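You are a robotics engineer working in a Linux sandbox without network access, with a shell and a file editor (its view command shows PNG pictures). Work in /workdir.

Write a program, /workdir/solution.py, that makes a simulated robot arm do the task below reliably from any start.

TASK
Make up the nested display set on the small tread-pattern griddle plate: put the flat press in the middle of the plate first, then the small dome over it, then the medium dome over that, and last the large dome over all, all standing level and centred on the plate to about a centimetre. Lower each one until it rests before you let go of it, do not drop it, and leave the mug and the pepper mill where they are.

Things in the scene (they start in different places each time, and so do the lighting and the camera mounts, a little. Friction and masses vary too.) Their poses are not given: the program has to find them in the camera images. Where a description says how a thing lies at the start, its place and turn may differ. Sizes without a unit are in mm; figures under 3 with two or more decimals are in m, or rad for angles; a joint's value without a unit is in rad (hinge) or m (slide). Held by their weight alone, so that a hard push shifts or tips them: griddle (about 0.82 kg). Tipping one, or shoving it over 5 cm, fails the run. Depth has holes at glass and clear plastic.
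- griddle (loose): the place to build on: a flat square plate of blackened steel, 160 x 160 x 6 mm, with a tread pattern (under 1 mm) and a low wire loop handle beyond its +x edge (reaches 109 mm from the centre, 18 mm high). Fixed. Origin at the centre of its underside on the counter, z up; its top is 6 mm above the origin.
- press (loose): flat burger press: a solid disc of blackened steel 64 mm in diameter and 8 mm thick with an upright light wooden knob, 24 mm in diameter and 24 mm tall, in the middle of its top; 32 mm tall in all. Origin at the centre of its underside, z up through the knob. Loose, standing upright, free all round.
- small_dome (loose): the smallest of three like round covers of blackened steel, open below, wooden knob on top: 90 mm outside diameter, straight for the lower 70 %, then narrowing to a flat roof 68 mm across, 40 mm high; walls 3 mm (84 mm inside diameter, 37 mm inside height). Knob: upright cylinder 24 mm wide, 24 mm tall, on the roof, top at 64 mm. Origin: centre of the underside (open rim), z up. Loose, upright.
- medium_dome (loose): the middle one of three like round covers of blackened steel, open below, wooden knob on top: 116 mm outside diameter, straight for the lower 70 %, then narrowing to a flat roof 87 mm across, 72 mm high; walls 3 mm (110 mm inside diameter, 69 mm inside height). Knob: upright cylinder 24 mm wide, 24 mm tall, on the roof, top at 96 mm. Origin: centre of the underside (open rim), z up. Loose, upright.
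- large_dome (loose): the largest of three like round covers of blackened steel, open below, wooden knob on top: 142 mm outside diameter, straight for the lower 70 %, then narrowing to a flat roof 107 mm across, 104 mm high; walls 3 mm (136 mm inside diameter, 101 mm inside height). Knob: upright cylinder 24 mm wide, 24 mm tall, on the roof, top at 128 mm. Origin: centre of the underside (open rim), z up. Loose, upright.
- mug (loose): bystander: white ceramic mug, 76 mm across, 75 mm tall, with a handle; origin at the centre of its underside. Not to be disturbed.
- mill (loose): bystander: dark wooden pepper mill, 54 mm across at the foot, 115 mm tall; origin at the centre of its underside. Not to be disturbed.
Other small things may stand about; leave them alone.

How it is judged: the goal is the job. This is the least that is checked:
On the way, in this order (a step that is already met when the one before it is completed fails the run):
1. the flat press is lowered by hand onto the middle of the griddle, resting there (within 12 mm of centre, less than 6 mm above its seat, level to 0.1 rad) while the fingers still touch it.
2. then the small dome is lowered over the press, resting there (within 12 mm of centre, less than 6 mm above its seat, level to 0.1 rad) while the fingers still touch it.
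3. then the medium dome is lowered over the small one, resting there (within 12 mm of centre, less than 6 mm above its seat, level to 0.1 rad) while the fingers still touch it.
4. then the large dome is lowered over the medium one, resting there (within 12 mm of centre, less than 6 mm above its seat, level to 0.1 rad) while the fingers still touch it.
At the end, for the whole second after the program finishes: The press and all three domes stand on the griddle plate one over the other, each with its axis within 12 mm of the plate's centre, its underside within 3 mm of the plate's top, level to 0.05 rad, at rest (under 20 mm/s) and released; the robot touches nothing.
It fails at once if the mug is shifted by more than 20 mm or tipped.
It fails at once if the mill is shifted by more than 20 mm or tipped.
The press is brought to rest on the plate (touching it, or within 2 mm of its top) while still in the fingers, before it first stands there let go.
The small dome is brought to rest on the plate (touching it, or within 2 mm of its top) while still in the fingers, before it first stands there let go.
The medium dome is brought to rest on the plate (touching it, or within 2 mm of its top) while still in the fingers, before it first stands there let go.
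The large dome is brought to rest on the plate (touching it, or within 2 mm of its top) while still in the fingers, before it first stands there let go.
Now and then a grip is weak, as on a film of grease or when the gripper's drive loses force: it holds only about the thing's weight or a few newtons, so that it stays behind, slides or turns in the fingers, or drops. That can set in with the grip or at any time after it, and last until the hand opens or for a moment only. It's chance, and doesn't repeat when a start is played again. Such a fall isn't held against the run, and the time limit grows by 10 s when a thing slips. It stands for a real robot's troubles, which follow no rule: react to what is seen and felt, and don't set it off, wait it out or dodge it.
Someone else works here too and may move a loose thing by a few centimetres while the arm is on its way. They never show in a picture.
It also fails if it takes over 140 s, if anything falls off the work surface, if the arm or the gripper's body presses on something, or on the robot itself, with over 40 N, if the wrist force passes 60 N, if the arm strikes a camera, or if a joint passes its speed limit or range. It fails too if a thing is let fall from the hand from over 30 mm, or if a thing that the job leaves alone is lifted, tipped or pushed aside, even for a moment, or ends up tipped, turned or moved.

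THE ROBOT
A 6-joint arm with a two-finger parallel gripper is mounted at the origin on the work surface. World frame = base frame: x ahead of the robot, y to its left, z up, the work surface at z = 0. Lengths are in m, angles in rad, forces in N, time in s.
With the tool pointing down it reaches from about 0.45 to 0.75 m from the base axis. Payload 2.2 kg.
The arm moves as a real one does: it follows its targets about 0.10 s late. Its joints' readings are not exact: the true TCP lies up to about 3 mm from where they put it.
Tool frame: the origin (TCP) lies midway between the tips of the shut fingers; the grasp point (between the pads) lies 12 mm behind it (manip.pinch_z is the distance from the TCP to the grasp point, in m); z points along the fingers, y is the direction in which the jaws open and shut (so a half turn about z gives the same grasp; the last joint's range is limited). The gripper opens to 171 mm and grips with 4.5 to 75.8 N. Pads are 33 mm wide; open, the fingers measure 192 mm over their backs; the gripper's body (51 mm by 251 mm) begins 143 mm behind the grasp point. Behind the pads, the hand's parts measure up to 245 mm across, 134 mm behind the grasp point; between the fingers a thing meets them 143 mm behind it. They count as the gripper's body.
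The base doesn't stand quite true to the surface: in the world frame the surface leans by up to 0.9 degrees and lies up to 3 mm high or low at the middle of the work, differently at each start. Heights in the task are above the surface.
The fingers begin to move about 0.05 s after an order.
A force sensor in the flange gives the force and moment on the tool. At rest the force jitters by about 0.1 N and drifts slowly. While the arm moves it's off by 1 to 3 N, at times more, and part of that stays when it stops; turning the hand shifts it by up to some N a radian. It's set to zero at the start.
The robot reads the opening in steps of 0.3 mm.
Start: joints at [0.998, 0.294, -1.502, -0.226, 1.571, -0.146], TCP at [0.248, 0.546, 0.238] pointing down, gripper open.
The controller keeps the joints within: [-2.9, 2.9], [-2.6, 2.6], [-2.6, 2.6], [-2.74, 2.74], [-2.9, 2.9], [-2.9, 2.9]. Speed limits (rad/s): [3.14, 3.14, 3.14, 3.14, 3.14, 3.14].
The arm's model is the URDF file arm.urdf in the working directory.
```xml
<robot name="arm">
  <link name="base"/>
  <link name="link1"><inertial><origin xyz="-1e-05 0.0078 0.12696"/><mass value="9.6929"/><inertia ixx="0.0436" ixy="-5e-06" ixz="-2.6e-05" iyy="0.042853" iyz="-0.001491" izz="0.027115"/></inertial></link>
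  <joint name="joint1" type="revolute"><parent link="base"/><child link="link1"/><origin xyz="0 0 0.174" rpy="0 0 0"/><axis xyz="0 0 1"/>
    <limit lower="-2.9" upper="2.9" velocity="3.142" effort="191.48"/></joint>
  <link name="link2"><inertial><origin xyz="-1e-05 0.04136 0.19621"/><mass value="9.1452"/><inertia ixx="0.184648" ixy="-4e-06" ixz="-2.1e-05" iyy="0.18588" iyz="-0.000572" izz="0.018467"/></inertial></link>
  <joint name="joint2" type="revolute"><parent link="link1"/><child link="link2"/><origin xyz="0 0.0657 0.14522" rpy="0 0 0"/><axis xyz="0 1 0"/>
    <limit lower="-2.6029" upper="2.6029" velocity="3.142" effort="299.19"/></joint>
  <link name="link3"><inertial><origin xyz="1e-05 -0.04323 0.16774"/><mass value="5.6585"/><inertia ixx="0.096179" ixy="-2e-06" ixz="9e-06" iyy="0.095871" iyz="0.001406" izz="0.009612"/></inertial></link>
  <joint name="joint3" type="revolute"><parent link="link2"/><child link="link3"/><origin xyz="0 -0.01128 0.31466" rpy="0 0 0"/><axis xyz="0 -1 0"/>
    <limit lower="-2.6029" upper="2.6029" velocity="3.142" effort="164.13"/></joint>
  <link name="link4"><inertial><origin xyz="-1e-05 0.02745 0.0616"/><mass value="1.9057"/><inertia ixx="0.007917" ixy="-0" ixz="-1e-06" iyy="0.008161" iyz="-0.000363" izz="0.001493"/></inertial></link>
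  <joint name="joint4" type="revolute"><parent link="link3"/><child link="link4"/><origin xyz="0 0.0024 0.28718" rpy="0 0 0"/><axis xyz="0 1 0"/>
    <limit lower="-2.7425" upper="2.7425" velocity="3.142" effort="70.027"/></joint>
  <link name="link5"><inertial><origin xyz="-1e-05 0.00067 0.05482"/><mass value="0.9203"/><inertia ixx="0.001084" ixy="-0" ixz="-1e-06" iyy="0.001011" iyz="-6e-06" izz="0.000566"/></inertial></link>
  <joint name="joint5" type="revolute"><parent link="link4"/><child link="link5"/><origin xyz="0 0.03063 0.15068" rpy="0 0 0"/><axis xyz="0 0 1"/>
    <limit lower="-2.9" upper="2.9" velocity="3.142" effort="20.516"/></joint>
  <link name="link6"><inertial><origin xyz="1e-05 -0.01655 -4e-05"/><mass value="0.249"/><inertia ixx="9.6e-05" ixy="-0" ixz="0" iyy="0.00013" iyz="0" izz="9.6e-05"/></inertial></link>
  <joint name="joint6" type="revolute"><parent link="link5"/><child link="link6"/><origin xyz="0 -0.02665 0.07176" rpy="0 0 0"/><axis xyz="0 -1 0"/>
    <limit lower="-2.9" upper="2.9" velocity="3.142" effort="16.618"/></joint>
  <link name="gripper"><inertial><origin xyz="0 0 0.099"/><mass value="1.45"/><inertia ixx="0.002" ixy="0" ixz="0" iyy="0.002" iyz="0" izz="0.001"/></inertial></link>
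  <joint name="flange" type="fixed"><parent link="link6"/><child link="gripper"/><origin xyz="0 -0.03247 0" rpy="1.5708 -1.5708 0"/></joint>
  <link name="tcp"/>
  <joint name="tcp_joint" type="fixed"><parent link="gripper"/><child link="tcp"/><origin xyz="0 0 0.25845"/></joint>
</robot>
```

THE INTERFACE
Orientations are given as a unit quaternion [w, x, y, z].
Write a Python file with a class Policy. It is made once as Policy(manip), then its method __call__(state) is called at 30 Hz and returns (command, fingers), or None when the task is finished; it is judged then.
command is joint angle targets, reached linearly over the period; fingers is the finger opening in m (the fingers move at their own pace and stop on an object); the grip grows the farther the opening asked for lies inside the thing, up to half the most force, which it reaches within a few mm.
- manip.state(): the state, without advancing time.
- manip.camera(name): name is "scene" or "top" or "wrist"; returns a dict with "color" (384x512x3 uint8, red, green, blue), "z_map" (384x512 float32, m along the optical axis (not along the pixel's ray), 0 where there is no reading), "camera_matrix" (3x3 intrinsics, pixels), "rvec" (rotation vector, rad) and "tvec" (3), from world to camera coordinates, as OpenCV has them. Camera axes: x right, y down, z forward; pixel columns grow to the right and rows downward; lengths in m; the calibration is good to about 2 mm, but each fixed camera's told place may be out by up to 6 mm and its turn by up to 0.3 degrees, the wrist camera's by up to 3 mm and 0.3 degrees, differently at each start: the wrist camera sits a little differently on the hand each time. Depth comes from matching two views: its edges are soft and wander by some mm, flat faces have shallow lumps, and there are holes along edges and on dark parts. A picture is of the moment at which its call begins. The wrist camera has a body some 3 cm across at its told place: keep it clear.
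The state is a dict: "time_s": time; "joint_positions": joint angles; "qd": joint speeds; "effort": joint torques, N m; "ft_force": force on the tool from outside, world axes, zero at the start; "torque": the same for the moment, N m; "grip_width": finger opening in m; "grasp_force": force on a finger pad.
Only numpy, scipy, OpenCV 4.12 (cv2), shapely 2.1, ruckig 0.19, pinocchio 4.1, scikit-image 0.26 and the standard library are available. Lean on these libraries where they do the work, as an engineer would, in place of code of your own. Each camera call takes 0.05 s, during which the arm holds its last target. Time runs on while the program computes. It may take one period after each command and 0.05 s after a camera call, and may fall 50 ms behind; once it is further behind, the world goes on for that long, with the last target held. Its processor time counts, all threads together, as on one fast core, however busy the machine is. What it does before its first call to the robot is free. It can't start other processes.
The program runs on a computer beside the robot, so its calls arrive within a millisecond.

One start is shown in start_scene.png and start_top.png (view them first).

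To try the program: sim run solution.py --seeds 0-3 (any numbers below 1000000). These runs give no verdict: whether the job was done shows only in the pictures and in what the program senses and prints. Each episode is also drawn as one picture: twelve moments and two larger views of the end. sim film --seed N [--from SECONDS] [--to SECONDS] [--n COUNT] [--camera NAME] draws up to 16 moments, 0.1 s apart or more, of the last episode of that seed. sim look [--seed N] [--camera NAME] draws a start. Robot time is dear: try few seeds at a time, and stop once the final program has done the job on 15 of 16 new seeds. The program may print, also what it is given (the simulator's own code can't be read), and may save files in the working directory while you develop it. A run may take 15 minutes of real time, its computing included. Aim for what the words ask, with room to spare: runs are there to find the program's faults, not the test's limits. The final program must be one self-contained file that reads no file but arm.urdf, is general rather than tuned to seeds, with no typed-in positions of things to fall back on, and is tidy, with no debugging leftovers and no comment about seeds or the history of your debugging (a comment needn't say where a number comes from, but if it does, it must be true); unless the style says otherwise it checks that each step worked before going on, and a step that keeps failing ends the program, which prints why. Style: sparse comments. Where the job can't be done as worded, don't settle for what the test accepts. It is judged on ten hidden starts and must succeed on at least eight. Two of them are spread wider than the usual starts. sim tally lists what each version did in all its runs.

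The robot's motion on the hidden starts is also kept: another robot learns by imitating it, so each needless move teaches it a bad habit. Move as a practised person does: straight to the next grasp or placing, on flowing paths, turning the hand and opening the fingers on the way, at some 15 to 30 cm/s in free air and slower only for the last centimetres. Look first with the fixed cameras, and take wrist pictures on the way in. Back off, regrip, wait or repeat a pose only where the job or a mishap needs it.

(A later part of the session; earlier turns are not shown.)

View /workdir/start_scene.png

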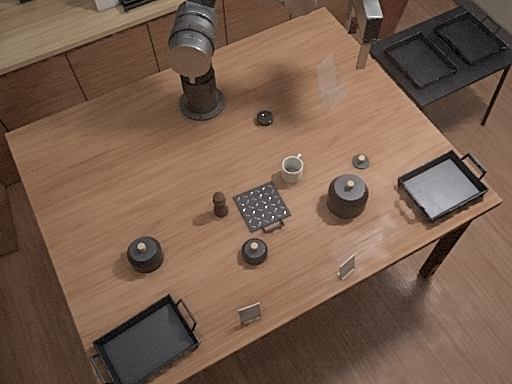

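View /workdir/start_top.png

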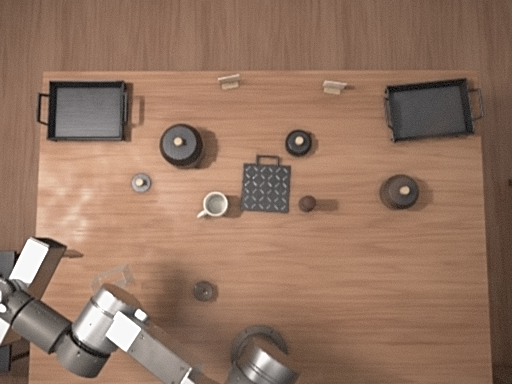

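View /workdir/m.png

```text
seed 0: ran (30.35 s)
  peaks (forces smoothed over 0.04 s; joint_speed as a share of its limit): {'wrist_N': 2.09, 'joint_speed': 0.43}
seed 0 drawn, picture: /workdir/pics/film_9_0.png
1 run
0.00 [247.1 544.2 232.6] [-0.  0.  0.] [-0.  11.  25.2 27.6  0.1 -0.1] [0. 0. 0.] 171.4 0.0
0.15 [247.9 543.7 232.5] [ 0.5  0.6 -0.5] [-0.2  8.9 16.4 15.3  0.  -0. ] [0.3 1.  2. ] 168.7 0.0
0.25 [251.4 541.9 232.1] [-1.7 -2.1 -5.1] [ 0.3  5.9 -0.6  5.9  0.4  0. ] [-1.3 -0.3 -2.6] 157.6 0.0
0.35 [258.7 538.2 231.4] [-0.4 -0.8 -2.2] [-0.4  3.   0.   1.9  0.3  0.2] [-1.1  1.8  1.1] 145.3 0.0
0.45 [270.6 532.  230.2] [ 0.7 -0.1 -0.1] [-1.3  1.   1.1  0.4  0.4 -0. ] [-1.1  0.6  0.8] 132.6 0.0
0.55 [287.2 523.5 228.6] [ 1.1 -0.7 -0.4] [-2.5  0.7  0.1  0.4  0.4 -0.2] [-1.4  1.2 -1.5] 119.7 0.0
0.65 [308.2 512.7 226.5] [ 1.8 -1.   0.1] [-3.7 -0.4 -0.2  0.1  0.4 -0.2] [-1.3  2.1  0.4] 107.1 0.0
0.75 [333.1 499.8 224. ] [ 2.4 -0.9  1. ] [-4.4 -1.   0.7 -0.2  0.4 -0.2] [-2.6 -0.3  1.1] 94.4 0.0
0.85 [361.1 485.4 221.3] [ 2.2 -1.6  0.1] [-4.8 -0.6 -0.5  0.1  0.2 -0.1] [ 0.6 -1.2  0.1] 81.8 0.0
0.95 [391.1 470.  218.3] [ 2.2 -2.  -0.4] [-5.   0.2 -0.4  0.6  0.2  0.1] [-0.7 -1.  -1.2] 71.8 0.0
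1.05 [421.8 454.2 215.3] [ 2.4 -2.  -0.2] [-5.1  0.6  0.6  0.6  0.   0.3] [ 1.   0.3 -0.1] 70.2 0.0
1.15 [452.2 438.5 212.3] [ 2.4 -2.1 -0.4] [-5.1  1.3  1.1  0.7 -0.1  0.2] [ 2.2 -0.4 -0.4] 69.9 0.0
1.25 [481.  423.7 209.4] [ 2.8 -1.9 -0.2] [-5.   1.9  1.6 -0.6 -0.3 -0.2] [ 1.5 -0.8  0.5] 69.9 0.0
1.35 [507.  410.3 206.8] [ 2.6 -2.1 -0.6] [-4.8  2.4  1.8 -0.3 -0.4 -0.1] [ 1.5  0.2 -2.4] 69.9 0.0
1.45 [529.4 398.8 204.6] [ 2.3 -2.2 -1. ] [-4.6  2.8  1.6 -0.2 -0.5 -0.2] [ 2.6 -2.7 -0.6] 69.9 0.0
1.55 [547.5 389.4 202.8] [ 2.  -2.3 -1.3] [-4.3  3.   1.1 -0.3 -0.6 -0.3] [ 3.  -0.2 -0.2] 69.9 0.0
1.65 [561.  382.5 201.5] [ 1.7 -2.4 -1.7] [-4.   3.   0.4 -0.6 -0.6 -0.4] [ 4.3 -0.1  0. ] 69.9 0.0
1.75 [569.7 378.  200.6] [ 1.3 -2.3 -2. ] [-3.7  2.9 -0.5 -0.9 -0.6 -0.6] [ 3.6 -0.5 -1.3] 69.9 0.0
1.85 [574.4 375.6 200.2] [ 0.8 -2.2 -2.1] [-3.1  2.4 -1.3 -0.9 -0.7 -0.6] [ 4.3 -2.1 -0.9] 69.9 0.0
1.95 [576.  374.8 200. ] [ 0.3 -1.2 -1.3] [-1.5  1.1 -1.4 -0.8 -0.5 -0.5] [ 4.5 -1.  -0.8] 69.9 0.0
2.05 [576.1 374.7 200. ] [-0.1 -0.3 -0.4] [-0.2 -0.2 -1.3 -0.8 -0.5 -0.4] [ 3.6 -1.2 -0.9] 69.9 0.0
2.20 [576.1 374.7 200. ] [-0.3  0.2  0.1] [ 0.5 -0.7 -0.8 -0.3 -0.2 -0.1] [ 2.5 -0.9 -1.3] 69.9 0.0
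2.30 [576.1 374.7 200. ] [-0.3  0.1  0.1] [ 0.5 -0.6 -0.7 -0.1 -0.2 -0.1] [ 2.3 -0.6 -1.2] 69.9 0.0
2.40 [576.1 374.7 200. ] [-0.2  0.2  0.3] [ 0.5 -0.7 -0.4 -0.1 -0.1 -0.1] [ 2.6 -0.9 -1.5] 69.9 0.0
2.50 [576.1 374.7 200. ] [-0.2  0.3  0.2] [ 0.5 -0.4 -0.2 -0.1 -0.1 -0. ] [ 2.6 -1.3 -1.3] 69.9 0.0
2.60 [576.1 374.7 199.9] [-0.2  0.2  0. ] [ 0.4 -0.2 -0.2 -0.1 -0.1 -0. ] [ 2.9 -1.3 -1.2] 69.9 0.0
2.75 [576.1 374.7 197.2] [-0.   0.1  0.1] [ 0.1 -0.1  0.2  0.3 -0.  -0. ] [ 2.8 -1.4 -1.2] 69.9 0.0
2.85 [576.1 374.7 187.2] [0.8 0.4 0.8] [ 0.1 -0.2  0.4 -2.2 -0.  -0. ] [ 3.  -2.4  0.6] 69.9 0.0
2.95 [576.1 374.7 168.9] [1.7 0.9 1.5] [ 0.1 -0.4 -0.7 -6.9 -0.  -0. ] [ 3.9 -1.3  3.2] 69.9 0.0
3.05 [576.1 374.7 144.3] [1.3 0.7 0.1] [ 0.1  0.8 -2.1 -7.5 -0.  -0. ] [ 3.9 -2.8  1.8] 69.9 0.0
3.15 [576.1 374.7 116.8] [ 1.1  0.6 -0.5] [ 0.1  1.8 -1.8 -7.1  0.  -0. ] [ 3.7 -1.1  0.3] 69.9 0.0
3.25 [576.1 374.7  90.7] [ 0.4  0.3 -1.4] [ 0.1  2.9 -1.2 -5.1 -0.  -0. ] [ 3.5 -2.   1. ] 69.9 0.0
3.35 [576.1 374.7  70. ] [-0.5 -0.2 -2.5] [ 0.1  3.8 -0.9 -2.2  0.  -0. ] [ 2.7 -3.5 -0.2] 69.9 0.0
3.45 [576.1 374.7  57.3] [-1.4 -0.7 -3.3] [-0.   4.2 -0.7  0.7 -0.  -0. ] [ 2.5 -1.4  0.5] 69.9 0.0
3.55 [576.1 374.7  52.4] [-2.  -1.  -3.6] [-0.1  4.  -0.6  2.8 -0.  -0. ] [ 3.2 -2.1 -2.5] 69.9 0.0
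3.65 [576.1 374.7  52. ] [-1.7 -0.9 -2.7] [-0.1  2.8 -0.2  3.3 -0.  -0. ] [ 2.8 -1.9 -2.2] 69.9 0.0
3.80 [576.1 374.7  50.1] [0.8 0.3 0.9] [-0.1 -0.3  1.4 -0.3 -0.  -0. ] [ 3.2 -1.9  0.2] 69.9 0.0
3.90 [576.1 374.7  44. ] [1.  0.4 1.3] [-0.  -0.8  1.  -1.3 -0.  -0. ] [ 2.8 -2.5 -0.5] 69.9 0.0
4.00 [576.1 374.7  34.7] [2.3 1.1 2.7] [-0.  -1.6  1.8 -3.8  0.  -0. ] [ 2.3 -0.4  1.7] 69.9 0.0
4.10 [576.1 374.7  24.8] [0.8 0.3 0.4] [-0.1  0.5  0.3 -2.6 -0.  -0. ] [ 3.6 -2.4  0.3] 69.9 0.0
4.20 [576.1 374.7  17.5] [-0.7 -0.4 -1.8] [-0.1  2.5 -0.8 -1.  -0.  -0. ] [ 3.8 -2.   0.5] 69.9 0.0
4.30 [576.1 374.7  14.3] [-1.1 -0.6 -2.2] [-0.1  2.7 -0.8  0.3 -0.  -0. ] [ 3.7 -1.8 -1.2] 69.9 0.0
4.40 [576.1 374.7  14. ] [-0.9 -0.5 -1.6] [-0.1  1.7 -0.4  1.1 -0.  -0. ] [ 2.2 -1.6 -1.2] 69.9 0.0
4.50 [576.1 374.7  14. ] [-0.  -0.1 -0.2] [-0.   0.3  0.2  0.2 -0.  -0. ] [ 3.2 -1.9  0.2] 69.9 0.0
4.60 [576.1 374.7  14. ] [ 0.  -0.  -0.2] [-0.1  0.4  0.1 -0.3 -0.  -0. ] [ 3.2 -1.6  0.1] 69.9 0.0
4.70 [576.1 374.7  14. ] [ 0.1  0.  -0.1] [-0.   0.4  0.2 -0.4  0.  -0. ] [ 2.6 -1.5  0.6] 69.9 0.0
4.85 [576.1 374.7  14. ] [ 0.1 -0.  -0.1] [-0.1  0.2  0.1 -0.3 -0.  -0. ] [ 2.8 -1.9 -0.2] 67.2 0.0
4.95 [576.1 374.7  14. ] [0.2 0.  0.1] [-0.1  0.1  0.1 -0.4 -0.  -0. ] [ 2.9 -1.3 -0.2] 56.2 0.0
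5.05 [576.1 374.7  14. ] [0.2 0.  0.1] [-0.1  0.1  0.1 -0.3 -0.  -0. ] [ 2.6 -1.6 -0.1] 43.8 0.0
5.15 [576.1 374.7  14. ] [0.2 0.  0.1] [-0.1  0.   0.1 -0.4 -0.  -0. ] [ 2.5 -1.7 -0.3] 30.9 0.0
5.25 [576.1 374.7  14. ] [0.2 0.  0.1] [-0.   0.   0.1 -0.4 -0.  -0. ] [ 2.5 -2.1 -0.1] 18.3 0.0
5.35 [576.1 374.7  14. ] [0.2 0.  0.1] [-0.1  0.   0.1 -0.3 -0.  -0. ] [ 2.8 -1.5  0.2] 12.6 0.0
5.45 [576.1 374.7  14. ] [0.2 0.  0.1] [-0.1  0.   0.1 -0.4 -0.  -0. ] [ 2.6 -1.7  0. ] 12.1 0.0
5.55 [576.1 374.7  14. ] [0.2 0.  0.1] [-0.1  0.   0.1 -0.4 -0.  -0. ] [ 2.8 -1.9  0.2] 12.1 0.0
5.65 [576.1 374.7  14. ] [0.2 0.  0.1] [-0.   0.   0.1 -0.4 -0.  -0. ] [ 2.5 -1.6  0. ] 12.1 0.0
5.75 [576.1 374.7  14. ] [0.1 0.  0.1] [-0.1  0.   0.1 -0.2 -0.  -0. ] [ 2.9 -1.9 -0.1] 12.1 0.0
5.90 [576.1 374.7  16.7] [ 0.1 -0.  -0. ] [-0.1  0.2  0.1 -0.2 -0.   0.1] [ 2.8 -1.8  0. ] 12.1 0.0
6.00 [576.1 374.7  26. ] [-0.8 -0.5 -0.4] [-0.1 -0.6 -0.5  2.6 -0.   0.1] [ 3.9 -0.8 -1. ] 12.1 0.0
6.10 [576.1 374.7  43. ] [-2.1 -1.1 -1.3] [-0.1 -1.2 -1.9  5.6 -0.   0.1] [ 3.3 -0.5 -2.3] 12.1 0.0
6.20 [576.1 374.7  66. ] [-1.8 -0.9 -0.2] [-0.1 -2.7 -1.1  7.  -0.   0.1] [ 3.4 -1.8 -1.4] 12.1 0.0
6.30 [576.1 374.7  91.6] [-0.9 -0.5  1.2] [-0.1 -3.9  0.2  6.9 -0.   0.1] [ 1.6 -2.8 -1.1] 12.1 0.0
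6.40 [576.1 374.7 115.9] [-0.3 -0.2  2.3] [-0.  -4.6  1.   5.9 -0.   0.1] [ 2.6 -1.5 -1.5] 12.1 0.0
6.50 [576.1 374.7 135.2] [0.6 0.2 3.4] [-0.  -5.1  1.4  3.5 -0.   0.1] [ 1.2 -2.3 -0.6] 12.1 0.0
6.60 [576.1 374.7 147.1] [1.2 0.6 4.1] [-0.  -5.4  1.1  0.7 -0.   0.1] [ 2.8 -2.7  0.4] 12.1 0.0
6.70 [576.1 374.7 151.6] [1.4 0.7 4.1] [-0.  -5.3  0.3 -1.7 -0.   0.1] [ 5.  -1.3  1.3] 12.1 0.0
6.80 [576.1 374.7 152. ] [1.2 0.6 3.1] [-0.  -4.  -0.5 -2.8 -0.   0.1] [ 2.4 -1.4  0.8] 12.1 0.0
6.95 [575.8 371.4 152. ] [-0.6 -0.2 -0.4] [ 0.1 -0.7 -1.5  0.4  0.  -0.1] [ 3.  -1.2  0. ] 12.1 0.0
7.05 [575.  359.1 152. ] [-0.8 -0.  -0.6] [ 0.1 -0.7 -2.5 -0.8  0.8  1.4] [ 3.3 -0.3  1. ] 12.1 0.0
7.15 [573.3 335.5 152. ] [-1.6 -1.1 -2.1] [-1.  -1.  -6.5 -1.9  0.9  2.8] [3.8 0.7 1. ] 12.1 0.0
7.25 [571.  301.3 152. ] [-1.3 -1.8 -1.7] [-2.2 -2.3 -7.9 -2.8  0.9  3.5] [ 2.9  0.6 -1.9] 12.1 0.0
7.35 [568.1 259.4 152. ] [-0.9 -2.5 -1. ] [-3.5 -3.4 -7.7 -2.4  0.8  3.4] [ 5.6 -0.6  1.2] 12.1 0.0
7.45 [564.9 214.3 152. ] [-0.5 -3.  -0.2] [-4.6 -4.2 -6.6 -1.3  0.6  2.7] [ 3.6  0.4 -0.5] 12.1 0.0
7.55 [561.9 170.8 152. ] [-0.2 -3.2  0.5] [-5.3 -4.7 -5.  -0.2  0.3  1.8] [ 6.3 -2.1 -0.6] 12.1 0.0
7.65 [559.3 133.6 152. ] [ 0.1 -3.   1.1] [-5.2 -4.7 -3.3  0.6  0.1  1. ] [ 3.3 -5.6 -0.6] 12.1 0.0
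7.75 [557.4 106.2 152. ] [ 0.2 -2.6  1.4] [-4.4 -4.4 -1.9  1.  -0.1  0.3] [ 3.8 -5.7  0.6] 12.1 0.0
7.85 [556.3  90.3 152. ] [ 0.2 -2.   1.5] [-3.2 -4.  -0.9  1.2 -0.5 -0.1] [ 6.5 -6.3  0.4] 12.1 0.0
7.95 [555.9  84.5 152. ] [ 0.2 -1.3  1.5] [-2.  -3.4 -0.3  1.2 -0.5 -0.4] [ 4.2 -6.5  0.7] 12.1 0.0
8.05 [555.9  83.9 152. ] [ 0.4 -0.3  1.2] [-0.4 -2.1  0.5  0.8 -0.3 -0.5] [ 5.8 -5.4 -0.5] 12.1 0.0
8.20 [555.9  79.4 152. ] [0.2 0.8 0.8] [ 1.3 -1.1  0.5  0.5  0.2  0.2] [ 5.5 -4.7  0. ] 12.1 0.0
8.30 [555.9  64.2 152. ] [0.2 0.4 0.4] [ 0.2 -0.6  0.  -0.3  1.  -3. ] [ 5.8 -3.4  0.4] 12.1 0.0
8.40 [555.9  39.  152. ] [-0.4 -0.8 -0.7] [-2.   0.3 -1.   0.1  1.  -5.8] [ 4.9 -3.2  0.5] 12.1 0.0
8.50 [555.9   8.9 152. ] [-0.1 -1.7 -0.4] [-3.5  0.2 -0.5 -0.   0.8 -6.2] [ 5.5 -3.3 -0.3] 12.1 0.0
8.60 [555.9 -18.7 152. ] [ 0.1 -1.9 -0.1] [-3.7  0.3  0.2  0.2  0.4 -4.5] [ 6.2 -6.7 -1.2] 12.1 0.0
8.70 [555.9 -37.6 152. ] [-0.  -1.9 -0.1] [-3.2  0.2  0.2  0.1 -0.3 -1.7] [ 5.5 -7.4  0.7] 12.1 0.0
8.80 [555.9 -45.3 152. ] [-0.5 -1.4 -0. ] [-2.3 -1.1 -1.6 -0.7 -0.8  1.1] [ 6.1 -6.4 -1. ] 12.1 0.0
8.90 [555.9 -46.  152. ] [-0.1 -0.8  0.3] [-1.1 -1.1 -1.4 -1.5 -0.7  2.5] [ 5.2 -7.6 -0.7] 12.1 0.0
9.05 [555.9 -46.  149.8] [-0.1  0.3  0.1] [ 0.5 -0.7 -0.8 -0.4  0.1  0.5] [ 4.4 -5.9 -0.4] 12.1 0.0
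9.15 [555.9 -46.  142. ] [0.7 0.2 0.5] [ 0.6  0.1  0.2 -1.9  0.1  0.1] [ 5.3 -5.3  0.7] 12.1 0.0
9.25 [555.9 -46.  127.9] [ 2.  -0.1  1.2] [ 0.7  0.7  0.3 -6.3  0.1  0. ] [ 5.6 -5.8  2.3] 12.1 0.0
9.35 [555.9 -46.  108.7] [ 1.4  0.1 -0.1] [ 0.7  2.2 -0.9 -7.1  0.1  0. ] [ 6.4 -5.6  0.3] 12.1 0.0
9.45 [555.9 -46.   87.3] [ 1.3  0.1 -0.5] [ 0.7  3.3 -0.6 -7.1  0.1  0. ] [ 5.8 -5.6  1.9] 12.1 0.0
9.55 [555.9 -46.   67.1] [ 0.8  0.2 -1.1] [ 0.7  4.2 -0.1 -5.4  0.1  0. ] [ 5.4 -5.4 -0.4] 12.1 0.0
9.65 [555.9 -46.   51. ] [-0.   0.4 -1.8] [ 0.6  4.7  0.3 -2.8  0.1  0. ] [ 6.1 -7.2  0.1] 12.1 0.0
9.75 [555.9 -46.   41.1] [-0.8  0.6 -2.3] [ 0.6  4.7  0.7 -0.   0.1  0. ] [ 5.1 -6.6 -0.9] 12.1 0.0
9.85 [555.9 -46.   37.3] [-1.3  0.7 -2.5] [0.6 4.3 0.9 2.2 0.1 0. ] [ 5.5 -5.4 -0.2] 12.1 0.0
9.95 [555.9 -46.   37. ] [-1.2  0.6 -1.9] [0.6 2.9 0.9 2.9 0.1 0. ] [ 5.  -5.8 -0.6] 12.1 0.0
10.05 [555.9 -46.   37. ] [0.5 0.3 0.1] [0.7 0.7 1.6 0.7 0.1 0. ] [ 4.9 -4.6  0.2] 12.1 0.0
10.15 [555.9 -46.   37. ] [0.6 0.2 0.3] [0.6 0.1 1.1 0.2 0.1 0. ] [ 5.7 -4.7 -0.2] 12.1 0.0
10.25 [555.9 -46.   36.5] [0.5 0.3 0.5] [ 0.6 -0.3  0.8  0.1  0.1  0. ] [ 5.3 -5.2  0.2] 12.1 0.0
10.40 [555.9 -46.   35. ] [0.4 0.2 1. ] [ 0.5 -2.   0.4  1.1  0.   0. ] [ 5.3 -5.  -0. ] 12.1 0.0
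10.50 [555.9 -46.   33.5] [ 1.  -0.1  1.3] [ 0.3 -1.7  0.5 -0.9  0.1  0. ] [ 5.6 -5.1  0.7] 12.1 0.0
10.60 [555.9 -46.   32. ] [0.2 0.  0.4] [ 0.1 -0.6 -0.  -0.2  0.1  0. ] [ 5.8 -5.7  0.4] 12.1 0.0
10.70 [555.9 -46.   30.5] [ 0.  0. -0.] [ 0.   0.1 -0.1 -0.3  0.1 -0. ] [ 6.2 -5.7  0.8] 12.1 0.0
10.80 [555.9 -46.   29. ] [ 0.1  0.  -0. ] [ 0.   0.3  0.  -0.4  0.1 -0. ] [ 5.  -5.9  0.6] 12.1 0.0
10.90 [555.9 -46.   27.5] [ 0.1  0.  -0.1] [ 0.   0.4  0.1 -0.4  0.1 -0. ] [ 5.6 -5.4  0.4] 12.1 0.0
11.00 [555.9 -46.   26. ] [ 0.1  0.  -0.1] [-0.   0.4  0.  -0.4  0.1 -0. ] [ 5.8 -5.4 -0.7] 12.1 0.0
11.10 [555.9 -46.   24.5] [ 0.   0.  -0.1] [-0.   0.4  0.  -0.4  0.1 -0. ] [ 5.1 -6.3 -0.4] 12.1 0.0
11.20 [555.9 -46.   23. ] [ 0.   0.  -0.1] [-0.   0.4  0.  -0.4  0.1 -0. ] [ 4.7 -5.3 -0.7] 12.1 0.0
11.30 [555.9 -46.   21.5] [ 0.   0.  -0.1] [-0.   0.4  0.  -0.5  0.1 -0. ] [ 4.4 -6.   0. ] 12.1 0.0
11.40 [555.9 -46.   20. ] [ 0.   0.  -0.1] [ 0.   0.5  0.  -0.4  0.1 -0. ] [ 4.9 -5.7  0. ] 12.1 0.0
11.50 [555.9 -46.   18.5] [ 0.   0.  -0.1] [ 0.   0.5  0.1 -0.4  0.1 -0. ] [ 5.  -5.5 -0.9] 12.1 0.0
11.60 [555.9 -46.   17. ] [ 0.   0.  -0.1] [ 0.   0.5  0.1 -0.5  0.1 -0. ] [ 5.  -5.3  0.4] 12.1 0.0
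11.70 [555.9 -46.   15.5] [ 0.   0.  -0.1] [ 0.   0.5  0.1 -0.4  0.1 -0. ] [ 5.4 -5.8  0.2] 12.1 0.0
11.80 [555.9 -46.   14. ] [ 0.   0.  -0.1] [ 0.   0.5  0.1 -0.4  0.1 -0. ] [ 6.  -5.4  0.2] 12.1 0.0
11.90 [555.9 -46.   12.5] [ 0.   0.  -0.1] [ 0.   0.5  0.1 -0.4  0.1 -0. ] [ 6.5 -5.9 -0.2] 12.1 0.0
12.00 [555.9 -46.   11. ] [ 0.   0.  -0.1] [ 0.   0.5  0.1 -0.4  0.1 -0. ] [ 5.9 -6.  -0.4] 12.1 0.0
12.10 [555.9 -46.    9.5] [ 0.   0.  -0.1] [-0.   0.5  0.1 -0.4  0.1 -0. ] [ 5.5 -5.8 -0.1] 12.1 0.0
12.20 [555.9 -46.    8. ] [ 0.   0.  -0.1] [ 0.   0.5  0.1 -0.4  0.1 -0. ] [ 5.6 -5.6  0.3] 12.1 0.0
12.30 [555.9 -46.    7. ] [ 0.   0.  -0.1] [ 0.   0.5  0.1 -0.4  0.1 -0. ] [ 4.7 -4.8 -0.1] 12.1 0.0
12.40 [555.9 -46.    7. ] [-0.2  0.  -0.1] [-0.  -0.2 -0.   0.8  0.1 -0. ] [ 4.3 -5.2 -0.2] 12.1 0.0
12.50 [555.9 -46.    7. ] [-0.2  0.1 -0.2] [ 0.   0.3 -0.1  0.2  0.1 -0. ] [ 5.7 -5.   0.2] 12.1 0.0
12.60 [555.9 -46.    7. ] [-0.1  0.  -0.2] [-0.   0.3 -0.1 -0.1  0.1 -0. ] [ 6.  -5.1  0.2] 12.1 0.0
12.70 [555.9 -46.    7. ] [-0.   0.  -0.1] [-0.   0.3 -0.  -0.2  0.1 -0. ] [ 5.7 -5.3  0. ] 12.1 0.0
12.80 [555.9 -46.    7. ] [-0.1  0.1 -0.2] [ 0.   0.4 -0.1 -0.1  0.1 -0. ] [ 5.9 -4.7 -0.1] 12.1 0.0
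12.90 [555.9 -46.    7. ] [-0.   0.  -0.1] [-0.   0.3 -0.  -0.2  0.1 -0. ] [ 5.9 -5.   0.2] 12.1 0.0
13.00 [555.9 -46.    7. ] [-0.1  0.  -0.2] [ 0.   0.3 -0.1 -0.1  0.1 -0. ] [ 6.  -5.5  0. ] 14.8 0.0
13.10 [555.9 -46.    7. ] [-0.1  0.  -0.2] [ 0.   0.3 -0.  -0.1  0.1 -0. ] [ 6.  -5.3 -0.2] 25.8 0.0
13.20 [555.9 -46.    7. ] [-0.1  0.  -0.2] [-0.   0.3 -0.  -0.2  0.1 -0. ] [ 5.9 -5.4  0.4] 38.2 0.0
13.30 [555.9 -46.    7. ] [-0.1  0.  -0.2] [ 0.   0.3 -0.1 -0.1  0.1 -0. ] [ 5.8 -5.9 -0.4] 50.8 0.0
13.40 [555.9 -46.    7. ] [-0.1  0.  -0.1] [ 0.   0.3 -0.  -0.2  0.  -0. ] [ 5.6 -5.7  0.1] 63.8 0.0
13.50 [555.9 -46.    7.1] [-0.1  0.  -0.2] [ 0.   0.3 -0.1 -0.1  0.  -0. ] [ 5.5 -5.6  0. ] 69.1 0.0
13.60 [555.9 -46.   10.7] [-0.1  0.  -0.1] [-0.   0.1 -0.1 -0.1  0.  -0. ] [ 5.5 -5.7 -0.2] 69.9 0.0
13.70 [555.9 -46.   23.7] [-1.1  0.2 -0.2] [-0.1 -1.6 -0.6  3.9  0.  -0. ] [ 5.7 -5.9 -1.7] 69.9 0.0
13.80 [555.9 -46.   47.5] [-3.2  0.6 -1.1] [-0.3 -3.3 -2.2  9.5 -0.  -0. ] [ 4.8 -6.9 -1.5] 69.9 0.0
13.90 [555.9 -46.   79.7] [-3.6  0.7 -1. ] [-0.3 -4.5 -1.9 12.1 -0.  -0. ] [ 3.5 -6.5 -2.5] 69.9 0.0
14.00 [555.9 -46.  115.5] [-2.6  0.6  0.2] [-0.2 -5.7 -0.4 12.2  0.  -0. ] [ 5.4 -4.6 -0.1] 69.9 0.0
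14.10 [555.9 -46.  149.5] [-1.3  0.3  1.7] [-0.1 -6.5  0.7  9.7 -0.  -0. ] [ 4.9 -4.7  1.6] 69.9 0.0
14.20 [555.9 -46.  176.5] [-0.1 -0.   3. ] [-0.  -7.   0.8  5.3 -0.  -0. ] [ 4.8 -4.9  0.1] 69.9 0.0
14.30 [555.9 -46.  193.1] [ 0.8 -0.2  3.7] [-0.  -7.1 -0.2  0.4  0.  -0. ] [ 5.2 -4.9  1.6] 69.9 0.0
14.40 [555.9 -46.  199.5] [ 1.  -0.3  3.4] [-0.  -6.6 -2.  -3.4  0.  -0. ] [ 6.3 -7.3  1.3] 69.9 0.0
14.50 [555.9 -46.  200. ] [ 0.6 -0.2  2.4] [-0.1 -5.6 -3.5 -4.7 -0.  -0. ] [ 5.4 -4.8  1.8] 69.9 0.0
14.65 [556.3 -45.2 200. ] [-1.4  0.2 -0.8] [-0.2 -2.1 -4.1 -0.4 -0.  -0.1] [ 5.5 -5.7 -1.2] 69.9 0.0
14.75 [557.7 -42.3 200. ] [-1.  -0.1 -1.1] [-0.5 -0.3 -2.6 -0.1 -0.3 -0. ] [ 5.2 -6.2 -0.9] 69.9 0.0
14.85 [560.7 -36.1 200. ] [-0.3  0.  -0.5] [ 0.1  0.4 -0.7 -0.1 -0.3  0.3] [ 4.8 -6.4 -0.7] 69.9 0.0
14.95 [565.6 -26.  200. ] [ 0.1  0.4 -0.3] [ 1.   1.   0.7  0.2 -0.4  0.5] [ 4.2 -6.5 -0.4] 69.9 0.0
15.05 [572.4 -11.9 200. ] [ 0.4  1.  -0.2] [ 2.1  1.7  1.8  0.5 -0.4  0.7] [ 4.1 -7.7  1.1] 69.9 0.0
15.15 [581.    5.9 200. ] [ 0.7  1.5 -0.2] [ 3.1  2.6  3.   0.8 -0.4  0.8] [ 3.6 -5.6 -0.6] 69.9 0.0
15.25 [591.3  27.1 200. ] [ 0.9  2.  -0.2] [ 3.8  3.5  4.1  1.1 -0.3  0.7] [ 5.1 -5.4 -0.6] 69.9 0.0
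15.35 [602.8  50.8 200. ] [ 1.   2.2 -0.4] [ 4.2  4.2  4.8  1.4 -0.3  0.6] [ 5.3 -6.7 -1.7] 69.9 0.0
15.45 [615.1  76.2 200. ] [ 0.9  2.4 -0.6] [ 4.3  5.   5.5  1.8 -0.2  0.4] [ 5.7 -3.8  0.9] 69.9 0.0
15.55 [627.7 102.3 200. ] [ 0.9  2.5 -0.9] [ 4.3  5.7  6.1  2.1 -0.2  0.2] [ 4.4 -6.4 -1.2] 69.9 0.0
15.65 [640.2 128.1 200. ] [ 0.7  2.6 -1.3] [ 4.2  6.4  6.6  2.4 -0.1 -0. ] [ 5.9 -6.7 -0.8] 69.9 0.0
15.75 [652.1 152.5 200. ] [ 0.5  2.6 -1.7] [ 4.1  7.1  6.7  2.5 -0.1 -0.2] [ 6.5 -4.7 -0.5] 69.9 0.0
15.85 [662.8 174.6 200. ] [ 0.3  2.6 -2.2] [ 3.9  7.6  6.6  2.6 -0.  -0.2] [ 5.  -3.4 -0.6] 69.9 0.0
15.95 [672.  193.6 200. ] [ 0.   2.6 -2.8] [3.7 7.9 6.1 2.4 0.  0.6] [ 4.6 -3.  -0.4] 69.9 0.0
16.05 [679.4 209.  200. ] [-0.3  2.4 -3.3] [3.5 8.  5.3 2.  0.  0.6] [ 4.4 -3.9 -0.1] 69.9 0.0
16.15 [684.9 220.4 200. ] [-0.6  2.2 -3.8] [3.3 7.9 4.1 1.4 0.1 0.7] [ 5.6 -2.9 -1.6] 69.9 0.0
16.25 [688.5 227.8 200. ] [-0.8  2.  -4.2] [3.  7.6 2.7 0.7 0.1 0.8] [ 4.8 -3.9  0.1] 69.9 0.0
16.35 [690.5 231.8 200. ] [-1.   1.8 -4.5] [2.7 7.2 1.3 0.  0.1 0.9] [ 3.8 -3.7 -0. ] 69.9 0.0
16.45 [691.1 233.1 200. ] [-1.2  1.5 -4.5] [ 2.3  6.3 -0.1 -0.3  0.1  0.7] [ 4.6 -2.9 -0.9] 69.9 0.0
16.55 [691.1 233.2 200. ] [-0.9  0.6 -3. ] [ 1.1  3.5 -1.1 -0.5 -0.1  0.5] [ 4.4 -2.2 -0.7] 69.9 0.0
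16.70 [691.1 233.2 200. ] [-0.5  0.3 -1.5] [ 0.6  1.8 -0.5 -0.2 -0.1  0.2] [ 3.3 -2.3 -1. ] 69.9 0.0
16.80 [691.1 233.2 200. ] [-0.4  0.3 -1. ] [ 0.5  1.1 -0.4  0.1 -0.1  0.2] [ 4.3 -2.7 -1. ] 69.9 0.0
16.90 [691.1 233.2 200. ] [-0.3  0.2 -0.5] [ 0.4  0.3 -0.4  0.1 -0.1  0.1] [ 4.7 -2.9 -0.5] 69.9 0.0
17.00 [691.1 233.2 200. ] [-0.3  0.1 -0.4] [ 0.2  0.2 -0.4  0.1 -0.1  0.1] [ 4.4 -3.4 -0.6] 69.9 0.0
17.10 [691.1 233.2 200. ] [-0.2 -0.  -0.3] [ 0.1  0.1 -0.3  0.1 -0.1  0. ] [ 4.7 -2.8 -0.3] 69.9 0.0
17.25 [691.1 233.2 199. ] [-0.1 -0.  -0.1] [ 0.   0.   0.   0.3 -0.   0. ] [ 3.9 -2.9 -0.5] 69.9 0.0
17.35 [691.1 233.2 195.5] [0.2 0.  0.4] [ 0.  -0.2  0.6  0.2 -0.   0. ] [ 4.4 -3.3 -0.7] 69.9 0.0
17.45 [691.1 233.2 189.1] [1.  0.2 1.9] [ 0.  -1.6  0.5 -2.1 -0.   0. ] [ 3.4 -4.1  0. ] 69.9 0.0
17.55 [691.1 233.2 180.4] [0.8 0.2 1.4] [ 0.  -1.6 -0.9 -3.  -0.   0. ] [ 4.3 -2.1 -0.5] 69.9 0.0
17.65 [691.1 233.2 170.8] [ 0.1 -0.  -0.4] [-0.  -0.2 -2.3 -2.7 -0.   0. ] [ 4.4 -2.6 -0.8] 69.9 0.0
17.75 [691.1 233.2 161.6] [-0.3 -0.1 -1.4] [ 0.   0.9 -2.6 -2.3 -0.   0. ] [ 3.7 -2.5  0. ] 69.9 0.0
17.85 [691.1 233.2 154.3] [-0.4 -0.1 -1.5] [-0.   1.2 -2.  -1.6 -0.   0. ] [ 4.8 -1.9 -0.9] 69.9 0.0
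17.95 [691.1 233.2 149.8] [-0.5 -0.1 -1.4] [ 0.   1.2 -1.3 -0.5 -0.   0. ] [ 4.4 -1.8  0.9] 69.9 0.0
18.05 [691.1 233.2 148.1] [-0.5 -0.1 -1. ] [-0.   0.9 -0.6  0.4 -0.   0. ] [ 4.7 -2.7  0.3] 69.9 0.0
18.15 [691.1 233.2 148. ] [-0.2 -0.  -0.3] [-0.   0.3  0.2  0.7  0.   0. ] [ 4.6 -2.7 -0.4] 69.9 0.0
18.30 [691.1 233.2 146.1] [0.4 0.1 0.7] [ 0.  -0.3  0.9 -0.1  0.   0. ] [ 4.9 -3.3  0.1] 69.9 0.0
18.40 [691.1 233.2 140. ] [0.8 0.2 0.9] [ 0.  -0.6  0.  -2.3  0.   0. ] [ 4.6 -3.3  0.7] 69.9 0.0
18.50 [691.1 233.2 130.7] [1.2 0.3 1.1] [ 0.  -0.6 -0.4 -4.   0.1  0. ] [ 3.8 -3.3  1.5] 69.9 0.0
18.60 [691.1 233.2 120.8] [ 0.3  0.1 -0.5] [ 0.   0.6 -1.5 -3.3  0.  -0. ] [ 3.2 -2.3 -0. ] 69.9 0.0
18.70 [691.1 233.2 113.5] [-0.8 -0.1 -2.1] [ 0.   1.9 -2.1 -1.5  0.1  0. ] [ 4.9 -3.7 -1. ] 69.9 0.0
18.80 [691.1 233.2 110.3] [-1.2 -0.2 -2.4] [-0.   2.2 -1.6  0.2  0.   0. ] [ 4.1 -2.1 -0.3] 69.9 0.0
18.90 [691.1 233.2 110. ] [-0.9 -0.2 -1.6] [-0.   1.4 -0.6  1.2  0.   0. ] [ 5.2 -3.5 -0.9] 69.9 0.0
19.00 [691.1 233.2 110. ] [ 0.   0.  -0.1] [-0.   0.3  0.4  0.2  0.   0. ] [ 4.2 -4.1 -0.1] 69.9 0.0
19.10 [691.1 233.2 110. ] [ 0.2  0.1 -0. ] [ 0.   0.4  0.3 -0.3  0.1  0. ] [ 4.8 -3.1  0.1] 69.9 0.0
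19.20 [691.1 233.2 110. ] [ 0.1  0.  -0.1] [-0.   0.4  0.3 -0.3  0.   0. ] [ 4.2 -2.6  0.1] 69.9 0.0
19.35 [691.1 233.2 110. ] [ 0.   0.  -0.2] [-0.   0.5  0.2 -0.2  0.  -0. ] [ 3.8 -2.9 -1. ] 67.2 0.0
19.45 [691.1 233.2 110. ] [0.2 0.1 0.1] [ 0.   0.2  0.4 -0.4  0.1 -0. ] [ 4.1 -2.6 -0.1] 56.2 0.0
19.55 [691.1 233.2 110. ] [0.1 0.  0. ] [-0.   0.2  0.2 -0.3  0.   0. ] [ 4.5 -2.7 -0.6] 43.8 0.0
19.65 [691.1 233.2 110. ] [0.1 0.1 0.1] [ 0.   0.1  0.2 -0.4  0.1  0. ] [ 4.6 -2.4 -0. ] 30.9 0.0
19.75 [691.1 233.2 110. ] [0.1 0.  0.1] [-0.   0.1  0.1 -0.3  0.   0. ] [ 4.5 -2.5 -0.2] 18.3 0.0
19.85 [691.1 233.2 110. ] [0.1 0.  0.1] [ 0.   0.   0.  -0.3  0.   0. ] [ 4.4 -2.4 -0.1] 12.6 0.0
19.95 [691.1 233.2 110. ] [0.1 0.  0.1] [-0.   0.   0.  -0.3  0.   0. ] [ 4.4 -2.5  0.1] 12.1 0.0
20.05 [691.1 233.2 110. ] [0.1 0.  0.1] [ 0.   0.   0.  -0.3  0.   0. ] [ 4.4 -2.4 -0.2] 12.1 0.0
20.15 [691.1 233.2 110. ] [0.1 0.  0.1] [-0.   0.   0.  -0.3  0.   0. ] [ 4.8 -2.5  0.1] 12.1 0.0
20.25 [691.1 233.2 110. ] [0.1 0.  0.1] [ 0.  -0.   0.  -0.3  0.   0. ] [ 4.6 -2.3 -0.1] 12.1 0.0
20.40 [691.1 233.2 112.7] [-0.   0.  -0.1] [-0.   0.1 -0.1 -0.2  0.  -0. ] [ 4.6 -2.6  0.1] 12.1 0.0
20.50 [691.1 233.2 122. ] [-1.3 -0.3 -1.1] [-0.  -0.2 -1.1  3.   0.   0. ] [ 4.8 -3.  -1.5] 12.1 0.0
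20.60 [691.1 233.2 139. ] [-2.4 -0.5 -2. ] [-0.   0.3 -0.7  6.7  0.   0. ] [ 5.2 -3.  -2.6] 12.1 0.0
20.70 [691.1 233.2 162. ] [-1.4 -0.3 -0. ] [-0.  -0.9  2.1  7.6  0.   0. ] [ 5.4 -2.7 -2.6] 12.1 0.0
20.80 [691.1 233.2 187.6] [-0.8 -0.2  1.2] [ 0.  -1.5  3.7  7.9  0.   0. ] [ 3.3 -4.  -1.4] 12.1 0.0
20.90 [691.1 233.2 211.9] [-0.2 -0.   2.3] [ 0.  -1.9  4.8  6.9  0.  -0. ] [ 4.1 -3.2 -2.5] 12.1 0.0
21.00 [691.1 233.2 231.2] [0.6 0.2 3.5] [ 0.  -2.5  5.2  4.4  0.   0. ] [ 3.4 -3.   0.1] 12.1 0.0
21.10 [691.1 233.2 243.1] [1.2 0.3 4.1] [ 0.  -3.1  4.1  1.2  0.   0. ] [ 5.2 -2.4  0.9] 12.1 0.0
21.20 [691.1 233.2 247.6] [1.3 0.3 3.9] [-0.  -3.6  1.8 -1.6  0.  -0. ] [ 4.3 -3.1  1.6] 12.1 0.0
21.30 [691.1 233.2 248. ] [1.4 0.3 4.2] [ 0.  -4.6  0.2 -3.3  0.   0. ] [ 3.4 -1.5  0.5] 12.1 0.0
21.45 [689.6 231.5 248. ] [-0.4 -0.  -0.3] [ 0.  -0.6 -1.2  0.3  0.1 -0.1] [ 4.2 -2.  -1.5] 12.1 0.0
21.55 [683.9 225.2 248. ] [-0.9 -0.3 -1.6] [-0.3 -0.8 -5.  -1.4  0.2  0.6] [ 4.7 -1.2  0.1] 12.1 0.0
21.65 [672.9 213.1 248. ] [-1.6 -0.7 -3.2] [-0.7 -1.5 -9.8 -3.4  0.3  1.8] [ 5.3 -0.4 -0.3] 12.1 0.0
21.75 [657.  195.5 248. ] [-1.9 -1.1 -2.9] [ -1.1  -2.8 -11.3  -4.1   0.3   2.5] [ 6.1  0.5 -0.2] 12.1 0.0
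21.85 [637.5 174.  248. ] [-2.  -1.4 -1.9] [ -1.7  -4.4 -11.1  -3.3   0.3   2.7] [ 8.2 -2.7  1.8] 12.1 0.0
21.95 [616.5 150.9 248. ] [-2.  -1.8 -0.7] [-2.3 -5.9 -9.9 -2.   0.2  2.2] [ 5.7 -2.1 -0.4] 12.1 0.0
22.05 [596.3 128.5 248. ] [-1.8 -1.9  0.4] [-2.6 -6.9 -8.2 -0.6  0.   1.5] [ 4.6 -4.1  0.4] 12.1 0.0
22.15 [579.  109.5 248. ] [-1.6 -1.8  1.2] [-2.6 -7.3 -6.2  0.5 -0.1  0.6] [ 5.2 -4.2 -1.2] 12.1 0.0
22.25 [566.2  95.4 248. ] [-1.2 -1.4  1.9] [-2.2 -7.3 -4.2  1.2 -0.2 -0.2] [ 3.4 -6.   0.1] 12.1 0.0
22.35 [558.8  87.2 248. ] [-0.8 -1.   2.3] [-1.5 -6.7 -2.3  1.6 -0.3 -0.8] [ 4.2 -4.5 -0.2] 12.1 0.0
22.45 [556.1  84.3 248. ] [-0.4 -0.5  2.5] [-0.8 -5.9 -0.9  1.6 -0.3 -1.1] [ 4.8 -5.4  0.3] 12.1 0.0
22.55 [555.9  83.9 248. ] [ 0.2 -0.1  2.3] [-0.1 -4.   0.7  1.1 -0.2 -1. ] [ 5.  -6.3 -0.7] 12.1 0.0
22.70 [555.9  79.4 248. ] [0.1 0.4 0.9] [ 0.6 -1.1  0.8  0.6  0.2 -0.1] [ 5.7 -5.1 -0.7] 12.1 0.0
22.80 [555.9  64.2 248. ] [ 0.3 -0.3  0.4] [-0.9 -0.3  0.4 -0.1  0.6 -3.1] [ 5.6 -2.3 -0. ] 12.1 0.0
22.90 [555.9  39.  248. ] [-0.3 -1.4 -1.1] [-2.9  1.1 -0.8  0.3  0.7 -5.9] [ 5.2 -2.3 -0.4] 12.1 0.0
23.00 [555.9   8.9 248. ] [-0.  -2.2 -0.7] [-4.2  0.9 -0.4  0.1  0.4 -6.3] [ 3.4 -4.2  0.1] 12.1 0.0
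23.10 [555.9 -18.7 248. ] [ 0.1 -2.4 -0.3] [-4.3  0.9  0.4  0.1  0.  -4.6] [ 4.  -3.5  0.2] 12.1 0.0
23.20 [555.9 -37.6 248. ] [-0.  -2.2 -0.3] [-3.7  0.9  0.4  0.1 -0.4 -1.8] [ 3.8 -5.6  0.6] 12.1 0.0
23.30 [555.9 -45.3 248. ] [-0.6 -1.8 -0.5] [-2.8 -0.4 -1.5 -0.3 -1.   1. ] [ 5.8 -6.7  1. ] 12.1 0.0
23.40 [555.9 -46.  248. ] [-0.4 -1.1 -0.3] [-1.5 -0.4 -1.4 -0.7 -0.9  2.4] [ 5.4 -6.9 -0.1] 12.1 0.0
23.55 [555.9 -46.  245.8] [0.  0.1 0.1] [ 0.2 -0.4 -0.5 -0.5  0.1  0.4] [ 5.6 -4.9  0.2] 12.1 0.0
23.65 [555.9 -46.  238. ] [0.8 0.1 0.7] [ 0.4 -0.4 -0.  -2.4  0.1  0.1] [ 4.5 -6.   0.8] 12.1 0.0
23.75 [555.9 -46.  223.9] [ 1.6 -0.   1. ] [ 0.6 -0.3 -1.1 -6.3  0.   0. ] [ 4.6 -4.8  1.7] 12.1 0.0
23.85 [555.9 -46.  204.7] [ 1.   0.1 -0.3] [ 0.6  0.8 -3.  -7.2  0.   0. ] [ 6.1 -4.8  1.4] 12.1 0.0
23.95 [555.9 -46.  183.3] [ 0.9  0.1 -0.7] [ 0.6  1.5 -2.9 -7.3  0.   0. ] [ 6.7 -6.3  0.1] 12.1 0.0
24.05 [555.9 -46.  163.1] [ 0.5  0.2 -1.2] [ 0.6  2.3 -2.5 -5.8  0.   0. ] [ 4.2 -4.4 -1.2] 12.1 0.0
24.15 [555.9 -46.  147. ] [-0.3  0.4 -1.8] [ 0.5  2.8 -2.  -3.2  0.   0. ] [ 4.9 -4.8  0.4] 12.1 0.0
24.25 [555.9 -46.  137.1] [-0.9  0.5 -2.2] [ 0.5  3.  -1.3 -0.4  0.   0. ] [ 6.4 -4.7 -0.2] 12.1 0.0
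24.35 [555.9 -46.  133.3] [-1.4  0.6 -2.3] [ 0.5  2.9 -0.6  2.   0.   0. ] [ 5.9 -5.8 -0.3] 12.1 0.0
24.45 [555.9 -46.  133. ] [-1.2  0.6 -1.7] [0.5 2.  0.1 2.9 0.  0. ] [ 4.2 -6.1 -1. ] 12.1 0.0
24.55 [555.9 -46.  133. ] [0.4 0.3 0.2] [0.6 0.4 1.3 0.7 0.  0. ] [ 5.2 -4.7  0.5] 12.1 0.0
24.65 [555.9 -46.  133. ] [0.4 0.2 0.2] [0.5 0.4 1.  0.2 0.  0. ] [ 4.5 -4.9  0.1] 12.1 0.0
24.75 [555.9 -46.  132.5] [0.5 0.2 0.4] [ 0.5  0.1  1.  -0.   0.   0. ] [ 4.3 -5.   0.3] 12.1 0.0
24.90 [555.9 -46.  131. ] [0.3 0.2 0.8] [ 0.5 -1.2  0.9  1.1  0.   0. ] [ 4.5 -5.1  0.1] 12.1 0.0
25.00 [555.9 -46.  129.5] [0.7 0.1 1.2] [ 0.5 -1.6  0.3 -0.8  0.1  0. ] [ 5.1 -5.7  0.3] 12.1 0.0
25.10 [555.9 -46.  128. ] [0.2 0.1 0.4] [ 0.3 -0.8 -0.2 -0.3  0.   0. ] [ 4.9 -5.3 -0.5] 12.1 0.0
25.20 [555.9 -46.  126.5] [-0.   0.1 -0. ] [ 0.1 -0.1 -0.3 -0.3  0.   0. ] [ 5.1 -5.4 -0.2] 12.1 0.0
25.30 [555.9 -46.  125. ] [ 0.1  0.  -0. ] [ 0.   0.1 -0.1 -0.5  0.   0. ] [ 5.  -5.6  0.3] 12.1 0.0
25.40 [555.9 -46.  123.5] [ 0.1  0.  -0.1] [ 0.   0.2 -0.1 -0.5  0.   0. ] [ 5.8 -5.8  0.3] 12.1 0.0
25.50 [555.9 -46.  122. ] [ 0.   0.  -0.1] [ 0.   0.3 -0.1 -0.5  0.   0. ] [ 5.4 -5.4  0.6] 12.1 0.0
25.60 [555.9 -46.  120.5] [ 0.   0.  -0.1] [ 0.   0.3 -0.1 -0.5  0.   0. ] [ 5.8 -6.2  0.2] 12.1 0.0
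25.70 [555.9 -46.  119. ] [ 0.   0.  -0.1] [ 0.   0.3 -0.1 -0.5  0.   0. ] [ 5.  -6.1  1.2] 12.1 0.0
25.80 [555.9 -46.  117.5] [ 0.   0.  -0.1] [ 0.   0.3 -0.1 -0.5  0.   0. ] [ 4.8 -5.6  0.6] 12.1 0.0
25.90 [555.9 -46.  116. ] [ 0.   0.  -0.1] [-0.   0.3 -0.1 -0.5  0.   0. ] [ 5.2 -5.5  0.1] 12.1 0.0
26.00 [555.9 -46.  114.5] [ 0.   0.  -0.1] [ 0.   0.3 -0.1 -0.5  0.   0. ] [ 5.3 -5.6  1.3] 12.1 0.0
26.10 [555.9 -46.  113. ] [ 0.   0.  -0.1] [ 0.   0.3 -0.1 -0.5  0.   0. ] [ 5.6 -5.8  1.4] 12.1 0.0
26.20 [555.9 -46.  111.5] [ 0.   0.  -0.1] [ 0.   0.3 -0.1 -0.5  0.   0. ] [ 4.8 -6.4 -0.3] 12.1 0.0
26.30 [555.9 -46.  110. ] [ 0.   0.  -0.1] [ 0.   0.3 -0.1 -0.5  0.   0. ] [ 5.3 -5.6 -0.9] 12.1 0.0
26.40 [555.9 -46.  108.5] [ 0.   0.  -0.1] [ 0.   0.3 -0.1 -0.5  0.   0. ] [ 4.9 -6.3  0.1] 12.1 0.0
26.50 [555.9 -46.  107. ] [ 0.   0.  -0.1] [ 0.   0.4 -0.1 -0.5  0.   0. ] [ 4.6 -5.8  0.7] 12.1 0.0
26.60 [555.9 -46.  105.5] [ 0.   0.  -0.1] [ 0.   0.4 -0.1 -0.5  0.   0. ] [ 4.6 -6.1  0.2] 12.1 0.0
26.70 [555.9 -46.  104. ] [ 0.   0.  -0.1] [ 0.   0.4 -0.1 -0.5  0.   0. ] [ 4.8 -5.4 -0.2] 12.1 0.0
26.80 [555.9 -46.  103. ] [ 0.   0.  -0.1] [ 0.   0.4 -0.1 -0.5  0.   0. ] [ 5.3 -6.2  0.3] 12.1 0.0
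26.90 [555.9 -46.  103. ] [-0.2  0.  -0.1] [-0.  -0.1  0.1  0.9  0.   0. ] [ 4.8 -6.2 -0.3] 12.1 0.0
27.00 [555.9 -46.  103. ] [-0.2  0.1 -0.2] [ 0.   0.3 -0.1  0.2  0.1  0. ] [ 4.8 -5.3  0.3] 12.1 0.0
27.10 [555.9 -46.  103. ] [-0.1  0.  -0.2] [-0.   0.3 -0.1 -0.1  0.   0. ] [ 6.1 -5.4 -0.4] 12.1 0.0
27.20 [555.9 -46.  103. ] [-0.   0.  -0.1] [-0.   0.2 -0.  -0.2  0.   0. ] [ 5.4 -5.6 -0.1] 12.1 0.0
27.30 [555.9 -46.  103. ] [-0.1  0.  -0.2] [ 0.   0.3 -0.1 -0.1  0.1  0. ] [ 6.  -5.4 -0.8] 12.1 0.0
27.40 [555.9 -46.  103. ] [ 0.   0.  -0.1] [ 0.   0.2 -0.  -0.2  0.1  0. ] [ 6.1 -5.5 -0.3] 12.1 0.0
27.50 [555.9 -46.  103. ] [-0.1  0.  -0.2] [-0.   0.3 -0.1 -0.1  0.   0. ] [ 5.8 -5.2 -0.3] 14.8 0.0
27.60 [555.9 -46.  103. ] [-0.   0.  -0.1] [ 0.   0.3 -0.1 -0.2  0.  -0. ] [ 5.7 -5.4 -0. ] 25.8 0.0
27.70 [555.9 -46.  103. ] [-0.   0.  -0.1] [ 0.   0.3 -0.1 -0.1  0.  -0.1] [ 5.6 -5.4 -0.3] 38.2 0.0
27.80 [555.9 -46.  103. ] [-0.1  0.  -0.2] [ 0.   0.3 -0.1 -0.1  0.  -0.1] [ 5.4 -5.4 -0.2] 50.8 0.0
27.90 [555.9 -46.  103. ] [-0.   0.  -0.1] [ 0.   0.3 -0.1 -0.2  0.  -0.1] [ 5.2 -5.5 -0.2] 63.8 0.0
28.00 [555.9 -46.  103. ] [-0.1  0.  -0.2] [ 0.   0.3 -0.1 -0.1  0.  -0.1] [ 5.1 -5.4 -0.2] 69.1 0.0
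28.10 [555.9 -46.  104.9] [-0.   0.  -0.1] [-0.   0.3 -0.1 -0.2  0.1 -0.1] [ 5.4 -5.5 -0.1] 69.9 0.0
28.20 [555.9 -46.  111.4] [-0.9  0.2 -0.6] [-0.1 -0.3 -0.9  1.7  0.  -0.1] [ 4.9 -5.6 -1.6] 69.9 0.0
28.30 [555.9 -46.  123.4] [-1.9  0.4 -1.1] [-0.1 -0.8 -0.9  5.3  0.  -0.1] [ 5.1 -4.6 -1.7] 69.9 0.0
28.40 [555.9 -46.  139.5] [-1.   0.3  0.2] [-0.  -2.2  0.9  6.1  0.1 -0.1] [ 5.  -5.5 -0. ] 69.9 0.0
28.50 [555.9 -46.  157.5] [-0.7  0.2  0.8] [-0.  -2.9  1.4  6.1  0.  -0.1] [ 3.9 -6.2 -1. ] 69.9 0.0
28.60 [555.9 -46.  174.6] [-0.2  0.1  1.5] [ 0.  -3.3  1.5  4.8  0.  -0.1] [ 5.8 -5.6 -2.1] 69.9 0.0
28.70 [555.9 -46.  188.2] [ 0.4 -0.   2.1] [ 0.  -3.6  1.4  2.6  0.1 -0.1] [ 5.6 -5.5  1.2] 69.9 0.0
28.80 [555.9 -46.  196.6] [ 0.8 -0.1  2.4] [ 0.  -3.7  0.9  0.2  0.  -0.1] [ 5.3 -5.9  0.6] 69.9 0.0
28.90 [555.9 -46.  199.7] [ 1.  -0.2  2.3] [ 0.  -3.5  0.  -1.7  0.  -0.1] [ 5.3 -6.3  0.9] 69.9 0.0
```

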